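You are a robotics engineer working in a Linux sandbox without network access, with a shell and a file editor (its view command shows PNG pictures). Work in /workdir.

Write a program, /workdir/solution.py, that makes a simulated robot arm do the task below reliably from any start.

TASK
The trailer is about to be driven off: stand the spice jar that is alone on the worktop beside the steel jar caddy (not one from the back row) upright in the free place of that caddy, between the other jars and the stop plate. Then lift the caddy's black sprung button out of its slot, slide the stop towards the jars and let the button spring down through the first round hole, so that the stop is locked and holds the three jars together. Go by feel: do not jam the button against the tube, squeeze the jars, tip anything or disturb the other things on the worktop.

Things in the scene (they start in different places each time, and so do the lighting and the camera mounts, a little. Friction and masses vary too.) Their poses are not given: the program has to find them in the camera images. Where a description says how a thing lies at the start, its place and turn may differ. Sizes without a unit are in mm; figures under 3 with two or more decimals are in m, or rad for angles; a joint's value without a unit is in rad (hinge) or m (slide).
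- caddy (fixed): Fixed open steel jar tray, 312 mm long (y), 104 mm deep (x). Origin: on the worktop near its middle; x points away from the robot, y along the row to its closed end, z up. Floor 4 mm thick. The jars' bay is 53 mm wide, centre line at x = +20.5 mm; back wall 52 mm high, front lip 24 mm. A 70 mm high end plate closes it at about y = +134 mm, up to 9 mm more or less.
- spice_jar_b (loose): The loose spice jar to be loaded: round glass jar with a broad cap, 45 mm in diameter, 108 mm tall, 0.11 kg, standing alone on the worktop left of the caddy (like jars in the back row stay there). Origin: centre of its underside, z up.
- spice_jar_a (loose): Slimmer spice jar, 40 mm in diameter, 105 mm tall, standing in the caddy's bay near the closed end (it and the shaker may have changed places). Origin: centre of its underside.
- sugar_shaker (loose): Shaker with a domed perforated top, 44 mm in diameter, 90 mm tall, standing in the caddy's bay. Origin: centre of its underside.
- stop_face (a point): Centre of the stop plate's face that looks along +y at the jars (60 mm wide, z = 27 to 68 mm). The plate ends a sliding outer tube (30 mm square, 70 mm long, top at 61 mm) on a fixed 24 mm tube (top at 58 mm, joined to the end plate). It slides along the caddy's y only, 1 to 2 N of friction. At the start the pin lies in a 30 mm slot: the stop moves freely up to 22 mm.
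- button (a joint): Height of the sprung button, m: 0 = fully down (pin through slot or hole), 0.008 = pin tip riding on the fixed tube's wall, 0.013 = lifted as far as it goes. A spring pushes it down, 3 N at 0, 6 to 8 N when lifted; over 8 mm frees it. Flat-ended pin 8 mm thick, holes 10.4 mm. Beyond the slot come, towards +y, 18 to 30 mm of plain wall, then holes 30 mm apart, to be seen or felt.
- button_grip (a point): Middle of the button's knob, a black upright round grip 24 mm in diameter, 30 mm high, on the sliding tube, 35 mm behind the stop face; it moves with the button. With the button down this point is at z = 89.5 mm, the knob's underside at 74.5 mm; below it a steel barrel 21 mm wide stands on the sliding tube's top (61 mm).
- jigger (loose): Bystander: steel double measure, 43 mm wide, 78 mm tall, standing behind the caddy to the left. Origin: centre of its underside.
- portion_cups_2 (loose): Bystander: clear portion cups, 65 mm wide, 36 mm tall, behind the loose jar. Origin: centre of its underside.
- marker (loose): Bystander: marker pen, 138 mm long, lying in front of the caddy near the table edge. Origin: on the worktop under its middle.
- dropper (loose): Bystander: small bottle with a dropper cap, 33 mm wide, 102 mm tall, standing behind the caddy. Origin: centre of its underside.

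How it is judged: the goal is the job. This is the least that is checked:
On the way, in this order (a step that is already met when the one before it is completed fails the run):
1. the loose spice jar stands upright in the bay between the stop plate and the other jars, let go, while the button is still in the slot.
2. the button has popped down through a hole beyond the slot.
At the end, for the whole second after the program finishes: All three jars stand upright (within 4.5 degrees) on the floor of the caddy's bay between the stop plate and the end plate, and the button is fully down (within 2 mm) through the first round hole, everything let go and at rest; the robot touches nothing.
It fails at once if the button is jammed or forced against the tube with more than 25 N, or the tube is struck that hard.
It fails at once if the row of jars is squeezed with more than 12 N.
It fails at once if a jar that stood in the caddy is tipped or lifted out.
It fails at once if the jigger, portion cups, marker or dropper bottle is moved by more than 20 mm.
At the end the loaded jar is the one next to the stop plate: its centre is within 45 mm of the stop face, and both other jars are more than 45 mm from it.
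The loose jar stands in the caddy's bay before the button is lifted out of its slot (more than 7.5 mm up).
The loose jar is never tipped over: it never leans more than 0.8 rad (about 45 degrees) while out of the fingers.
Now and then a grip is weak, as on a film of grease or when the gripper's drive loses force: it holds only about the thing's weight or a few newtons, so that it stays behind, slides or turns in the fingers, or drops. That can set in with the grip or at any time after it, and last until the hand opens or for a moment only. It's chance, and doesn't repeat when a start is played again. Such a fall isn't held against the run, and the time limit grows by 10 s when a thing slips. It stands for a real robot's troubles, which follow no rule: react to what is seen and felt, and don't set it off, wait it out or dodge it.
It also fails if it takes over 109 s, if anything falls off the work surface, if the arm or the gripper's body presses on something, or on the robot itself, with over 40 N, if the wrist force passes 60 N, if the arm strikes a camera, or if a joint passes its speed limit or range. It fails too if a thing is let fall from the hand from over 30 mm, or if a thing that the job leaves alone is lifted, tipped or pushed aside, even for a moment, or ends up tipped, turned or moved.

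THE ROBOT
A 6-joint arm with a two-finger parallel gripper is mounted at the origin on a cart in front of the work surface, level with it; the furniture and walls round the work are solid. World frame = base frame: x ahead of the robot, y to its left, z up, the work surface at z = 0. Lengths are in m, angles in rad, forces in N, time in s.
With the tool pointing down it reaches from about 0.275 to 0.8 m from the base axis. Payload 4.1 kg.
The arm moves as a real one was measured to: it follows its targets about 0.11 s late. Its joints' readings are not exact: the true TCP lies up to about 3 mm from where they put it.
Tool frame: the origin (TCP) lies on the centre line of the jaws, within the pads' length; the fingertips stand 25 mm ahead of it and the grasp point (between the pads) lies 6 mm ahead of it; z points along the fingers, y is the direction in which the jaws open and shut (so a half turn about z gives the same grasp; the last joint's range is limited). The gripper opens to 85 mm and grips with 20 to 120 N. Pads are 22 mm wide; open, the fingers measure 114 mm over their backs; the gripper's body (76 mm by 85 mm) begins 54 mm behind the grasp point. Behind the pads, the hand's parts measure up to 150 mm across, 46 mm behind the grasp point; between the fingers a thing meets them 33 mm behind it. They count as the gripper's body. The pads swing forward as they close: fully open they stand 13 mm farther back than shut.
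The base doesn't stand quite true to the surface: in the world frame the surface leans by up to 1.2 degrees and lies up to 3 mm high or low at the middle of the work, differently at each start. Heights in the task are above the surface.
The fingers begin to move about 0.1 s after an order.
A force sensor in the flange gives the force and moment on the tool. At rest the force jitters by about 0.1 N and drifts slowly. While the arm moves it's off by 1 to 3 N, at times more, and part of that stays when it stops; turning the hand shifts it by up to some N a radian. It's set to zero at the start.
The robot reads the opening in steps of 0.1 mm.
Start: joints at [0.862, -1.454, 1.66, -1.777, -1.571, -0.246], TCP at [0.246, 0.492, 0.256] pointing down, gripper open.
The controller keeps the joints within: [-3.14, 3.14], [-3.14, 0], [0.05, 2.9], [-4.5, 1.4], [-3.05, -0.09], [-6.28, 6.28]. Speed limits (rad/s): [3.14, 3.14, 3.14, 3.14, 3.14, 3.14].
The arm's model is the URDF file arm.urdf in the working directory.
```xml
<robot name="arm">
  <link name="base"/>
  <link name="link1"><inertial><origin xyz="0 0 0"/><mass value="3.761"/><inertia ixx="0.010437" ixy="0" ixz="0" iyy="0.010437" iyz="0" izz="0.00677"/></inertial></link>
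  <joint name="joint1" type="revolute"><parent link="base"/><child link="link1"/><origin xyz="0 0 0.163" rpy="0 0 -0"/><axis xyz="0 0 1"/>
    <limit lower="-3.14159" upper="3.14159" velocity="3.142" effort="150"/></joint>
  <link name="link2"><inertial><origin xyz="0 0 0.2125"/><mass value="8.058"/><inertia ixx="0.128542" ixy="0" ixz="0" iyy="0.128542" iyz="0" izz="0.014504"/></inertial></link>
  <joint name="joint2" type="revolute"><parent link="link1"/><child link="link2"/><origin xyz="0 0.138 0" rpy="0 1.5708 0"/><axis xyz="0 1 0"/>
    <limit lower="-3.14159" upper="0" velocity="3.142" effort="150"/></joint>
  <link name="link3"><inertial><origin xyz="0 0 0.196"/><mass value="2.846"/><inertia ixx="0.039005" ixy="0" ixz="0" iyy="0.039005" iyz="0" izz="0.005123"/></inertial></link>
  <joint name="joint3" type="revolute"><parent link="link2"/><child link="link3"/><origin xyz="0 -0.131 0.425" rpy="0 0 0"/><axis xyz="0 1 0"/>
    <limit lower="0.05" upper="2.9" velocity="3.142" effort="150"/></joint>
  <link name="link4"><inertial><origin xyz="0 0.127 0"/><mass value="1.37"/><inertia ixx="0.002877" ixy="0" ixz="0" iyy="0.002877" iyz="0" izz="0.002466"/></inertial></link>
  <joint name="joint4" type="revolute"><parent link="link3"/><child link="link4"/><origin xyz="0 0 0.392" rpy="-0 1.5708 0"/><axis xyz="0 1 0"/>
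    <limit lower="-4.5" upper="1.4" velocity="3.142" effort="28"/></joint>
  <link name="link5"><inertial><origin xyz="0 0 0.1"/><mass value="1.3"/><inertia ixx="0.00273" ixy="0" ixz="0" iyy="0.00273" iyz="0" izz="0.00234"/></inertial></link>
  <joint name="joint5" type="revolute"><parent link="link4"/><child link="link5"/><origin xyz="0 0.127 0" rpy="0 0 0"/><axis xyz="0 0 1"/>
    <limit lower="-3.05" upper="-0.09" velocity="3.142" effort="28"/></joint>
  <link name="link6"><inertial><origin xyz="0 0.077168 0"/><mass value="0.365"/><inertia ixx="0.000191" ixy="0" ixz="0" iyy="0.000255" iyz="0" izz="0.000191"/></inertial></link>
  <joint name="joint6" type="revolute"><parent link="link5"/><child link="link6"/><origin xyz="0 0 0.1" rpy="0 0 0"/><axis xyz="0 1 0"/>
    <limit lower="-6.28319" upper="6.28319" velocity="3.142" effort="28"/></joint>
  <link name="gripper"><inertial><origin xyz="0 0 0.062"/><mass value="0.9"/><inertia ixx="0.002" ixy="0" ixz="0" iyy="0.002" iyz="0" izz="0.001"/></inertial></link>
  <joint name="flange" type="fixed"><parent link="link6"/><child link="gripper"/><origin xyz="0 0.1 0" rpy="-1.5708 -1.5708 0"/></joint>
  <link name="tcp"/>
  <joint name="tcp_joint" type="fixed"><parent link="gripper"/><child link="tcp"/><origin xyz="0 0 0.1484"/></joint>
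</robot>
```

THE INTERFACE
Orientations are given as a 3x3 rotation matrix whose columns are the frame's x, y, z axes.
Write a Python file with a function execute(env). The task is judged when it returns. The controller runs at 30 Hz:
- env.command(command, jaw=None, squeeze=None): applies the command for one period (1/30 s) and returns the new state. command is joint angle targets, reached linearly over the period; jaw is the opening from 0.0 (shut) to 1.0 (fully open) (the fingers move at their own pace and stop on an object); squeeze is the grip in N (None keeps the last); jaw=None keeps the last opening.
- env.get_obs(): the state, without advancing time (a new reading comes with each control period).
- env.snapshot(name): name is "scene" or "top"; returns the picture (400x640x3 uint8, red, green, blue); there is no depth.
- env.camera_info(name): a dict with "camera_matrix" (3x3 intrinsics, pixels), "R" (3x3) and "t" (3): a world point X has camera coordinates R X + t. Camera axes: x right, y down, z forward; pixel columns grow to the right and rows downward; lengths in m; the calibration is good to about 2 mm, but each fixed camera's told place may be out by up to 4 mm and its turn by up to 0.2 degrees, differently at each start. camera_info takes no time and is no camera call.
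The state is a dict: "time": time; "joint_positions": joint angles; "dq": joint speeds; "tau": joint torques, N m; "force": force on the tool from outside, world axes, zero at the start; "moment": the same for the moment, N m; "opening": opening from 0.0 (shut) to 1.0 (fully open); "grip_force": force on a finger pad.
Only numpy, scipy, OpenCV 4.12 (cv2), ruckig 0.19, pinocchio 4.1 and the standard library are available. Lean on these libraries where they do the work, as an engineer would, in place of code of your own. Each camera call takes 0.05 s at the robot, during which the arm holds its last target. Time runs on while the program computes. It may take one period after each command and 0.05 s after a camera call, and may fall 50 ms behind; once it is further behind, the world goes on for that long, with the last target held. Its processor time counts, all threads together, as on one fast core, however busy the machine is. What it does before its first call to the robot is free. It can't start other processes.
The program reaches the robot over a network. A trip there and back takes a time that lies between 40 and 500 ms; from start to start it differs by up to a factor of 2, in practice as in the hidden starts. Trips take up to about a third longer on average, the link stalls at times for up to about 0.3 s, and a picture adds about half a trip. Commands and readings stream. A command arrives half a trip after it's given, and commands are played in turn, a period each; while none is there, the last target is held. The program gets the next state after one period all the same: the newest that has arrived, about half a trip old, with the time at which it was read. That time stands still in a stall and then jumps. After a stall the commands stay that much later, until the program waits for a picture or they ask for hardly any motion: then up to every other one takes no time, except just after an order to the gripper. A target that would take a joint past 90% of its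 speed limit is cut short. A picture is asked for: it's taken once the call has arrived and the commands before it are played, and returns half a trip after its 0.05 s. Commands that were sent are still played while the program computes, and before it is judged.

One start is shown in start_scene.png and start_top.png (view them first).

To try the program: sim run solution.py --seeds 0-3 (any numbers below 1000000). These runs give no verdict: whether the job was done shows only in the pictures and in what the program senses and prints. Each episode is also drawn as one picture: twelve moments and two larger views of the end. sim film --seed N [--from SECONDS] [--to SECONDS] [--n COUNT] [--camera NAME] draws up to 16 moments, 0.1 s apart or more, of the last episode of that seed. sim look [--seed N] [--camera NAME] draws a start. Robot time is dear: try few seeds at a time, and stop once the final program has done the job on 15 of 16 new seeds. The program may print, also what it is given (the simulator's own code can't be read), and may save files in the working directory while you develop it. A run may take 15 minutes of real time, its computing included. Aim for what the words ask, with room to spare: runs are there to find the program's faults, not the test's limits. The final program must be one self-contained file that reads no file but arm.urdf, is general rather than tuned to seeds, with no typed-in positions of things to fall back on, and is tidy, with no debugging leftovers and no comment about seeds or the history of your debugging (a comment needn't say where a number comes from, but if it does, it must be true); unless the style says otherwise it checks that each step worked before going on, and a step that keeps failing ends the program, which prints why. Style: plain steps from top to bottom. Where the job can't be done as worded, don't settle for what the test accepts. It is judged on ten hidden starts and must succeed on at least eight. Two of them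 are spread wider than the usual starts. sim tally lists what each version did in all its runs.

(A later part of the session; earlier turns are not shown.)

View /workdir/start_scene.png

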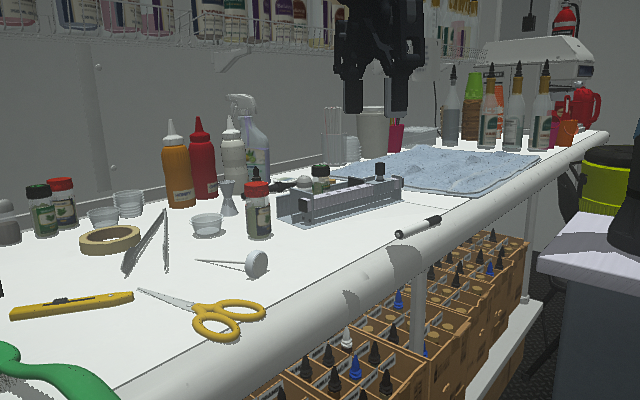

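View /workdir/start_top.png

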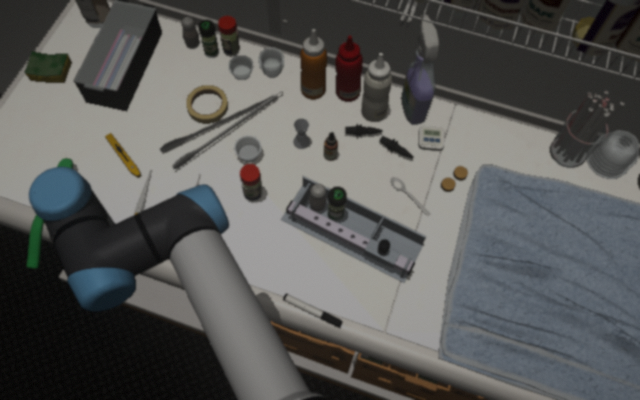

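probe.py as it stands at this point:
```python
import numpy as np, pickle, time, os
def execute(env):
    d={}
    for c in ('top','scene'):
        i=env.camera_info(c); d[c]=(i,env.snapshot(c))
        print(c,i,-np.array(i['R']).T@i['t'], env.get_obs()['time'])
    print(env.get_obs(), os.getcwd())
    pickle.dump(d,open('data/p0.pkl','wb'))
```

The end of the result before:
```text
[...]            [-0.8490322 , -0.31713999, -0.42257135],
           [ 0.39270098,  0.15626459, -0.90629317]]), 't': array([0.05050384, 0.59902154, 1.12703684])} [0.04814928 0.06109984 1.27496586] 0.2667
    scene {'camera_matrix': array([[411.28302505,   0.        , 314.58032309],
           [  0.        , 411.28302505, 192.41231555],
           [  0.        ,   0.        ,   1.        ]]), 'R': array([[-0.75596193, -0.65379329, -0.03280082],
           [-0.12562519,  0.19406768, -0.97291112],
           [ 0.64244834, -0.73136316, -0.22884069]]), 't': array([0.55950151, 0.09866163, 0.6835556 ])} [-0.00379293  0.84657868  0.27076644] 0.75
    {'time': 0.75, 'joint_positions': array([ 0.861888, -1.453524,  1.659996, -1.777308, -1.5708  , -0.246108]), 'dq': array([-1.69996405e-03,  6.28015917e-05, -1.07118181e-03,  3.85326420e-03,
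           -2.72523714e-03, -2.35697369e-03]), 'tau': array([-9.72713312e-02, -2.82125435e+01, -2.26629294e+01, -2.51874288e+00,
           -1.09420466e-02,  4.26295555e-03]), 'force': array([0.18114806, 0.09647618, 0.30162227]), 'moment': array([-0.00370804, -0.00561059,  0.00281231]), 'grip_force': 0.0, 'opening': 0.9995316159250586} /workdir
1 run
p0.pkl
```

```bash
cd /workdir; cat > probe.py <<'E'
import numpy as np, pickle, pinocchio as pin
def execute(env):
    m=pin.buildModelFromUrdf('arm.urdf'); dd=m.createData()
    q0=env.get_obs()['joint_positions']; q1=q0+np.array([.35,-.2,.25,-.05,0,0])
    pin.framesForwardKinematics(m,dd,q1)
    for i in range(1,31):
        s=min(i/24,1); env.command(q0+(q1-q0)*s**3*(10-15*s+6*s*s))
    d={}
    for c in ('top','scene'):
        i=env.camera_info(c); d[c]=(i,[env.snapshot(c) for k in range(2 if c=='top' else 1)])
    n='%.5f'%i['t'][0]
    print(n, dd.oMf[m.getFrameId('tcp')].translation)
    pickle.dump(d,open(f'data/v_{n}.pkl','wb'))
E
sim run probe.py --seeds 0-11 | tee p.log; i=0; for n in $(grep -oE '^ +0\.[0-9]{5}' p.log); do mv data/v_$n.pkl data/s$i.pkl; i=$((i+1)); done; ls data
```

```text
seed 0: ran (3.63 s)
  peaks (forces smoothed over 0.04 s; joint_speed as a share of its limit): {'wrist_N': 2.29, 'joint_speed': 0.25}
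  printed:
    0.55950 [0.03051606 0.46283012 0.23869199]
seed 1: ran (3.67 s)
  peaks (forces smoothed over 0.04 s; joint_speed as a share of its limit): {'wrist_N': 3.46, 'joint_speed': 0.25}
  printed:
    0.60153 [0.03051366 0.46283889 0.23868828]
seed 2: ran (4.03 s)
  peaks (forces smoothed over 0.04 s; joint_speed as a share of its limit): {'wrist_N': 2.31, 'joint_speed': 0.25}
  printed:
    0.56238 [0.03050429 0.46283578 0.23868708]
seed 3: ran (3.65 s)
  peaks (forces smoothed over 0.04 s; joint_speed as a share of its limit): {'wrist_N': 2.91, 'joint_speed': 0.25}
  printed:
    0.57962 [0.03050262 0.46284162 0.23869816]
seed 4: ran (4.3 s)
  peaks (forces smoothed over 0.04 s; joint_speed as a share of its limit): {'wrist_N': 2.46, 'joint_speed': 0.25}
  printed:
    0.58529 [0.03050322 0.46283472 0.23868588]
seed 5: ran (4.11 s)
  peaks (forces smoothed over 0.04 s; joint_speed as a share of its limit): {'wrist_N': 2.74, 'joint_speed': 0.25}
  printed:
    0.60322 [0.03050572 0.46284139 0.23870014]
seed 6: ran (3.8 s)
  peaks (forces smoothed over 0.04 s; joint_speed as a share of its limit): {'wrist_N': 2.76, 'joint_speed': 0.25}
  printed:
    0.59635 [0.03052136 0.46283578 0.23869894]
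seed 7: ran (3.69 s)
  peaks (forces smoothed over 0.04 s; joint_speed as a share of its limit): {'wrist_N': 4.27, 'joint_speed': 0.25}
  printed:
    0.57345 [0.03051998 0.46284906 0.23869643]
seed 8: ran (4.02 s)
  peaks (forces smoothed over 0.04 s; joint_speed as a share of its limit): {'wrist_N': 2.28, 'joint_speed': 0.25}
  printed:
    0.58387 [0.03051006 0.46284628 0.23870846]
seed 9: ran (3.48 s)
  peaks (forces smoothed over 0.04 s; joint_speed as a share of its limit): {'wrist_N': 2.31, 'joint_speed': 0.25}
  printed:
    0.56028 [0.03049863 0.46282069 0.23868384]
seed 10: ran (3.49 s)
  peaks (forces smoothed over 0.04 s; joint_speed as a share of its limit): {'wrist_N': 2.29, 'joint_speed': 0.25}
  printed:
    0.57839 [0.03050909 0.46283521 0.23868055]
seed 11: ran (3.87 s)
  peaks (forces smoothed over 0.04 s; joint_speed as a share of its limit): {'wrist_N': 2.87, 'joint_speed': 0.25}
  printed:
    0.58055 [0.03050551 0.46285601 0.23870871]
seed 0 drawn, picture: /workdir/pics/film_13_0.png
seed 1 drawn, picture: /workdir/pics/film_13_1.png
seed 2 drawn, picture: /workdir/pics/film_13_2.png
seed 3 drawn, picture: /workdir/pics/film_13_3.png
seed 4 drawn, picture: /workdir/pics/film_13_4.png
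seed 5 drawn, picture: /workdir/pics/film_13_5.png
seed 6 drawn, picture: /workdir/pics/film_13_6.png
seed 7 drawn, picture: /workdir/pics/film_13_7.png
seed 8 drawn, picture: /workdir/pics/film_13_8.png
seed 9 drawn, picture: /workdir/pics/film_13_9.png
seed 10 drawn, picture: /workdir/pics/film_13_10.png
seed 11 drawn, picture: /workdir/pics/film_13_11.png
12 run
p0.pkl
s0.pkl
s1.pkl
s10.pkl
s11.pkl
s2.pkl
s3.pkl
s4.pkl
s5.pkl
s6.pkl
s7.pkl
s8.pkl
s9.pkl
```

```bash
cd /workdir; cat > v0.py <<'E'
import numpy as np,cv2,pickle
out=[]
for s in range(12):
    d=pickle.load(open(f'data/s{s}.pkl','rb')); i,ims=d['top']
    P=i['camera_matrix']@np.c_[i['R'],i['t']]
    r=.001
    A=np.array([[0,-r,.76],[-r,0,.42],[0,0,.058],[0,0,1]])
    w=cv2.warpPerspective(ims[1],P@A,(640,480),flags=cv2.INTER_CUBIC|cv2.WARP_INVERSE_MAP)
    out.append(cv2.convertScaleAbs(w,alpha=1.3))
    print(np.std(ims[0][150:300,300:450].astype(float)-ims[1][150:300,300:450]), i['camera_matrix'][[0,0,1],[0,2,2]])
cv2.imwrite('z.png',np.vstack([np.hstack(out[i:i+3]) for i in range(0,12,3)]))
E
python3 v0.py
```

View /workdir/z.png

```text
1.1469760589395583 [611.17766004 313.83538677 200.76508355]
1.1480195532286617 [611.17766004 313.83538677 200.76508355]
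1.1542014227269717 [611.17766004 313.83538677 200.76508355]
1.1436317098814484 [611.17766004 313.83538677 200.76508355]
1.1020890420336482 [611.17766004 313.83538677 200.76508355]
1.1427304844100379 [611.17766004 313.83538677 200.76508355]
1.1503711377260086 [611.17766004 313.83538677 200.76508355]
1.20216244583369 [611.17766004 313.83538677 200.76508355]
1.1147626217387219 [611.17766004 313.83538677 200.76508355]
1.1372044095416323 [611.17766004 313.83538677 200.76508355]
1.1209383120265801 [611.17766004 313.83538677 200.76508355]
1.1666326848431374 [611.17766004 313.83538677 200.76508355]
```

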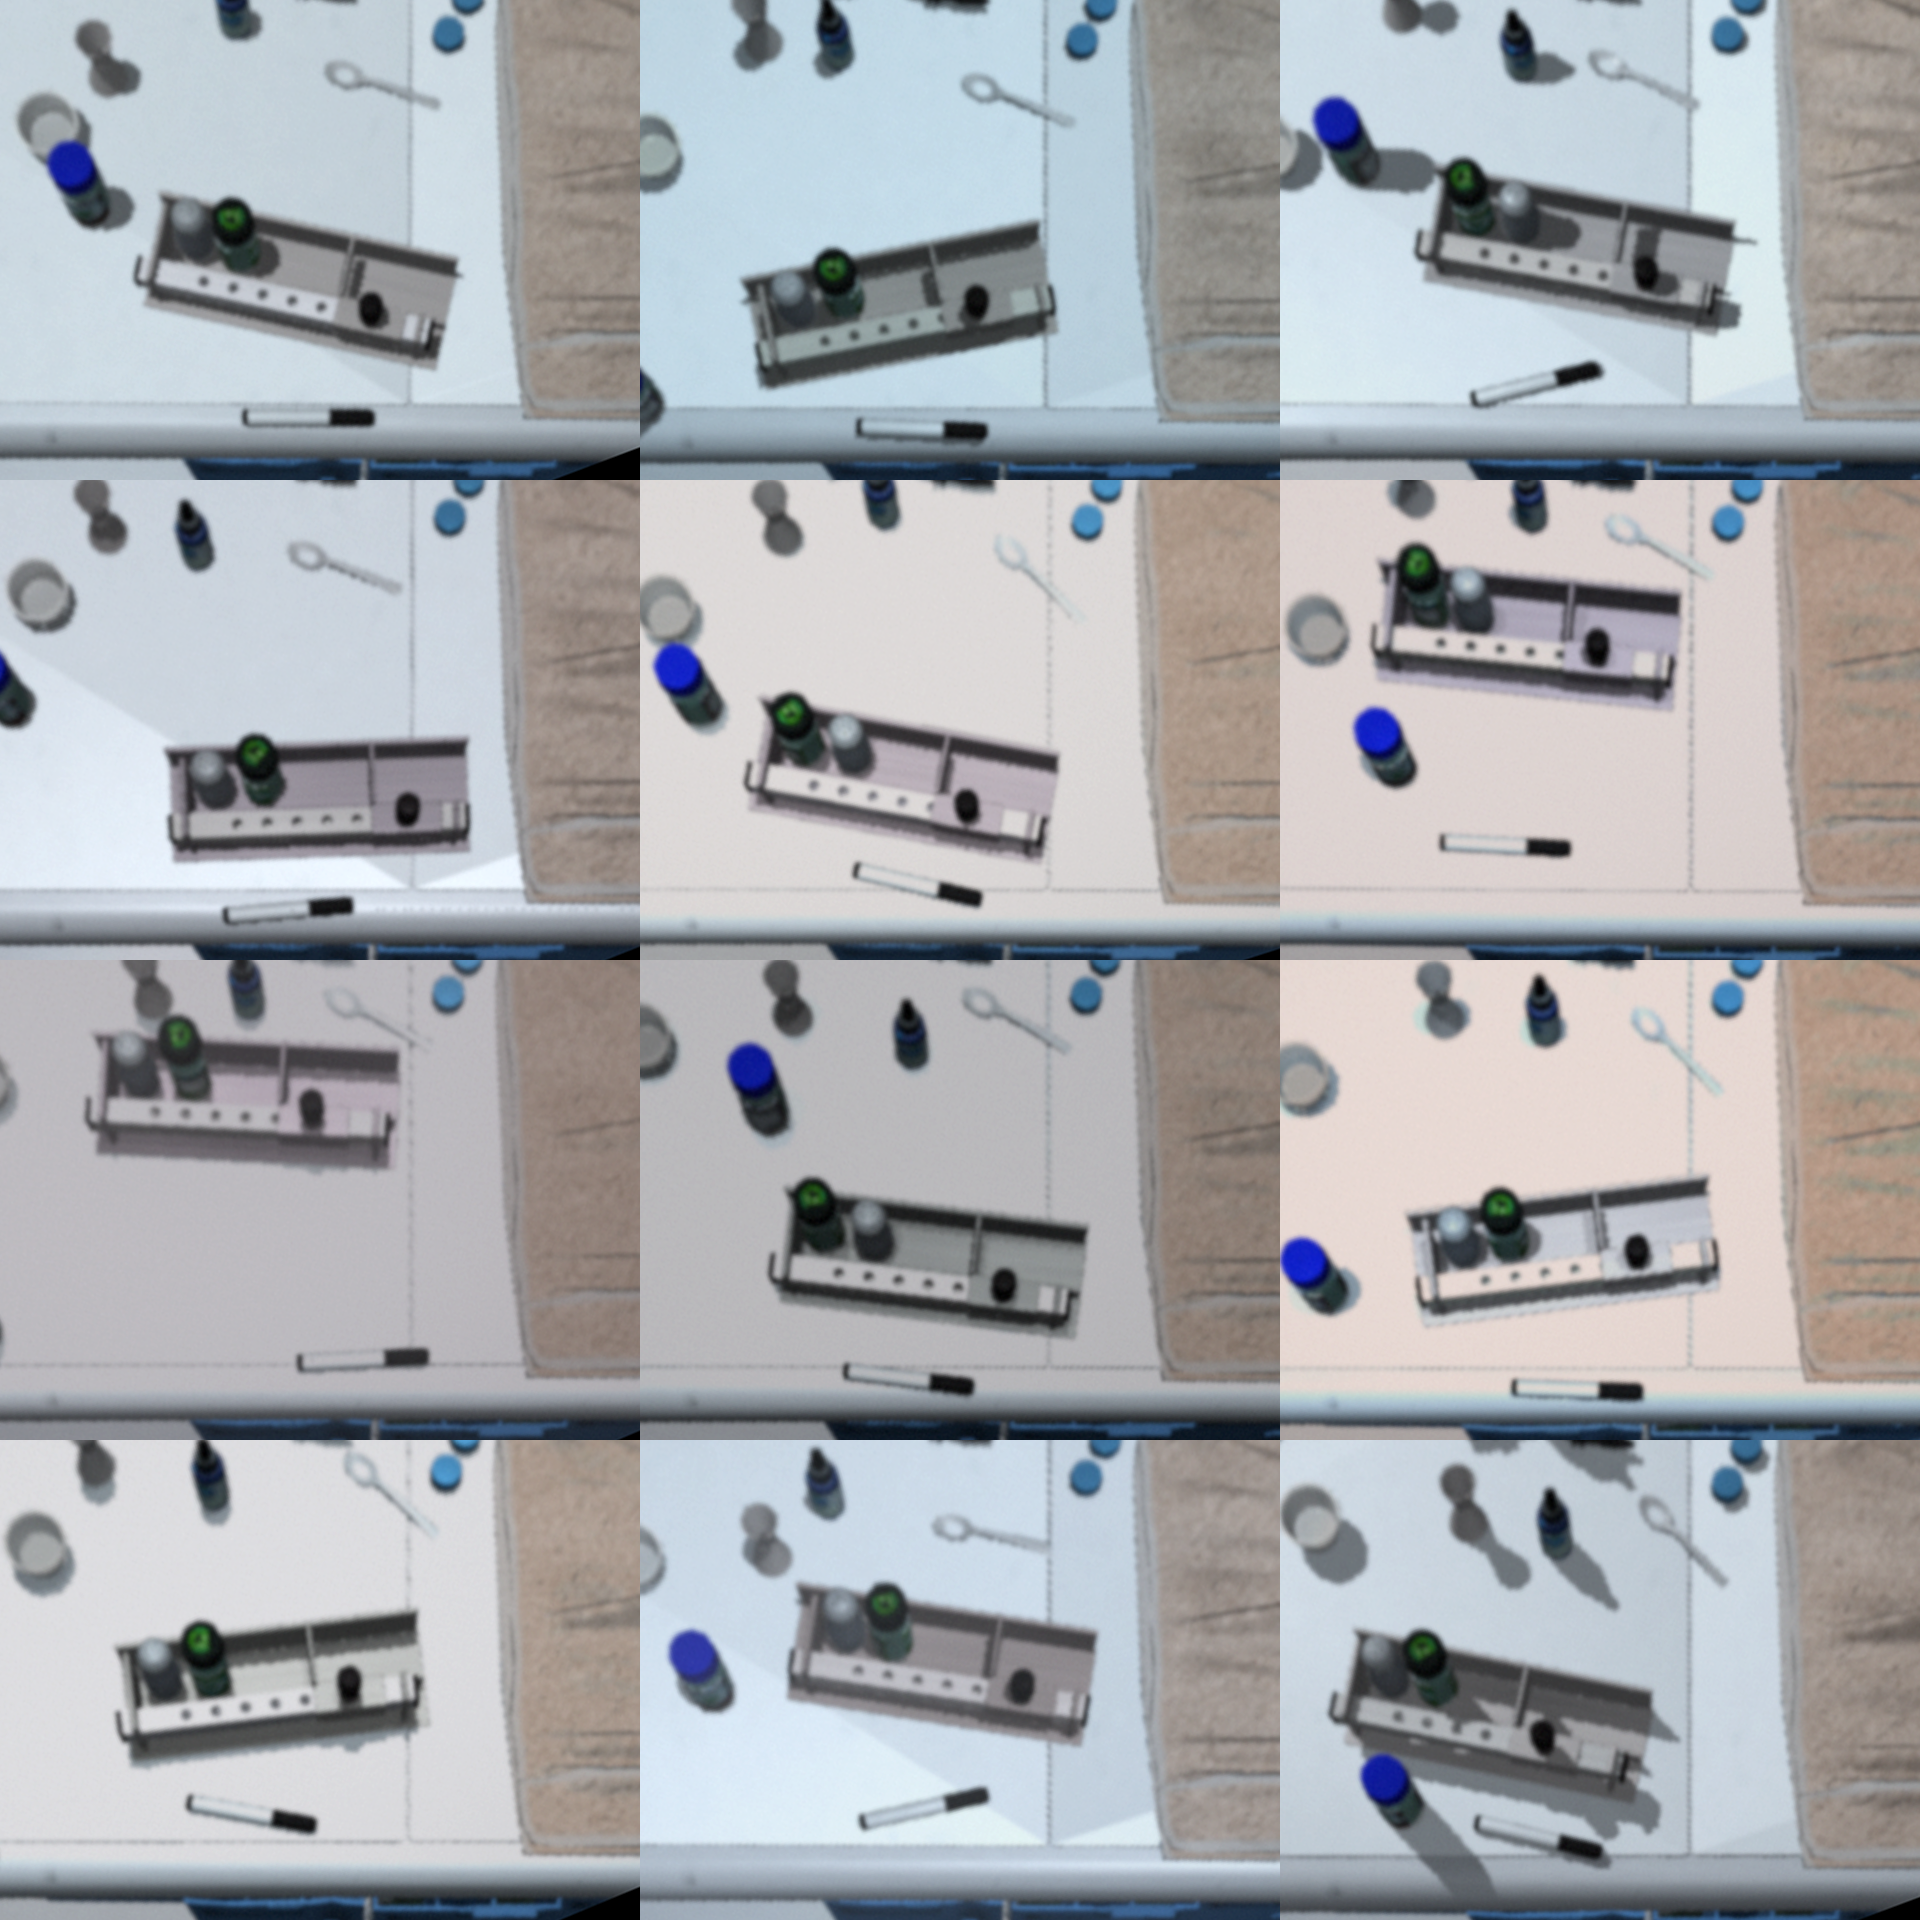

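```bash
cd /workdir; cat > v1.py <<'E'
import numpy as np,cv2,pickle,time
from scipy import ndimage as ndi
class Cam:
    def __init__(s,i,im):
        s.P=i['camera_matrix']@np.c_[i['R'],i['t']]; s.c=-i['R'].T@i['t']; s.im=im.astype(np.float32); s.g=s.im.mean(2)
    def proj(s,X):
        h=X@s.P[:,:3].T+s.P[:,3]; return h[...,:2]/h[...,2:]
    def plan(s,im,o,u,v,size):
        A=np.r_[np.c_[u,v,o],[[0,0,1]]]
        return cv2.warpPerspective(im,s.P@A,size,flags=cv2.INTER_CUBIC|cv2.WARP_INVERSE_MAP,borderMode=cv2.BORDER_REPLICATE)
def holes(c):
    o=np.array([.25,-.35,.058])
    g=np.log(c.plan(c.g,o,[.001,0,0],[0,.001,0],(550,850)).clip(0)+10)
    g=cv2.GaussianBlur(g,(0,0),1.2)
    ring=np.min([np.roll(g,(int(round(8*np.sin(a))),int(round(8*np.cos(a)))),(0,1)) for a in np.arange(12)*np.pi/6],0)
    sc=ring-g
    pk=(sc==cv2.dilate(sc,np.ones((11,11))))&(sc>.06)
    v,u=np.nonzero(pk); pts=np.c_[u,v].astype(float); w=sc[pk]
    best=None
    for a in pts:
        for b in pts:
            d=b-a;L=np.hypot(*d)
            if abs(L-60)>3 or d[1]<30: continue
            k=np.round((pts-a)@d/L/30); ok=(np.linalg.norm(pts-a-k[:,None]*d/L*30,axis=1)<3)&(abs(k)<5)
            if best is None or w[ok].sum()>best[0]: best=(w[ok].sum(),ok,k)
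    _,ok,k=best
    print(len(pts),w[ok].round(2),w[~ok].max().round(2),k[ok])
    k=k[ok]-k[ok].max()+4
    d,p=np.polyfit(k,pts[ok],1)
    return o+np.r_[p*.001,0],np.r_[d/np.hypot(*d),0]
if __name__=='__main__':
  out=[];o2=[]
  for s in range(12):
    d=pickle.load(open(f'data/s{s}.pkl','rb')); c=Cam(d['top'][0],d['top'][1][0]);sc=Cam(d['scene'][0],d['scene'][1][0])
    h,ey=holes(c); ex=np.cross(ey,[0,0,1]); print(s,h,np.degrees(np.arctan2(ex[1],ex[0])))
    w=c.plan(c.im,h+.2*ey+.11*ex,-ey*.0004,-ex*.0004,(900,400))
    out.append((255*(w/w.max()).clip(0)**.7)[...,::-1])
    u,v=sc.proj(h+.04*ey).astype(int)
    o2.append(cv2.resize(sc.im[v-45:v+55,u-100:u+60,::-1],None,fx=4,fy=4,interpolation=cv2.INTER_CUBIC))
  cv2.imwrite('z.png',np.vstack([np.hstack(out[i:i+2]) for i in (0,2,4,8,10)]).astype(np.uint8))
  cv2.imwrite('z2.png',np.vstack([np.hstack(o2[i:i+3]) for i in range(0,12,3)]).clip(0,255).astype(np.uint8))
E
python3 v1.py
```

View /workdir/z.png

View /workdir/z2.png

```text
70 [0.59 0.56 0.56 0.55 0.58] 0.38 [0. 1. 2. 3. 4.]
0 [0.4532 0.0988 0.058 ] -12.425942865427462
70 [0.26 0.51 0.52 0.53 0.51] 0.65 [0. 1. 2. 3. 4.]
1 [0.4422 0.1184 0.058 ] 10.892829601077693
76 [0.51 0.54 0.55 0.58 0.53] 0.77 [0. 1. 2. 3. 4.]
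2 [0.4848 0.097  0.058 ] -10.677882674313954
81 [0.46 0.4  0.52 0.53 0.52] 0.87 [0. 1. 2. 3. 4.]
3 [0.4232 0.064  0.058 ] 2.871962486992793
75 [0.21 0.36 0.38 0.38 0.4 ] 0.46 [0. 1. 2. 3. 4.]
4 [0.434  0.1288 0.058 ] -10.151467294511983
86 [0.5  0.6  0.57 0.56 0.57] 0.63 [0. 1. 2. 3. 4.]
5 [0.586  0.1402 0.058 ] -5.748663417287703
34 [0.34 0.4  0.4  0.33 0.33] 0.39 [0. 1. 2. 3. 4.]
6 [0.602  0.1452 0.058 ] -3.265012409102957
87 [0.6  0.59 0.61 0.64 0.63] 0.82 [0. 1. 2. 3. 4.]
7 [0.4338 0.102  0.058 ] -6.654425046006584
93 [0.46 0.43 0.44 0.5 ] 0.76 [0. 1. 2. 3.]
8 [0.456  0.0965 0.058 ] 7.505871758217975
83 [0.49 0.49 0.5  0.46 0.46] 0.54 [0. 1. 2. 3. 4.]
9 [0.5008 0.1152 0.058 ] 7.26695440581175
50 [0.31 0.35 0.38 0.35 0.34] 0.5 [0. 1. 2. 3. 4.]
10 [0.5116 0.0832 0.058 ] -9.180541957626081
80 [0.47 0.36 0.39] 0.53 [0. 2. 3.]
11 [0.46  0.186 0.058] -11.689369175439165
```

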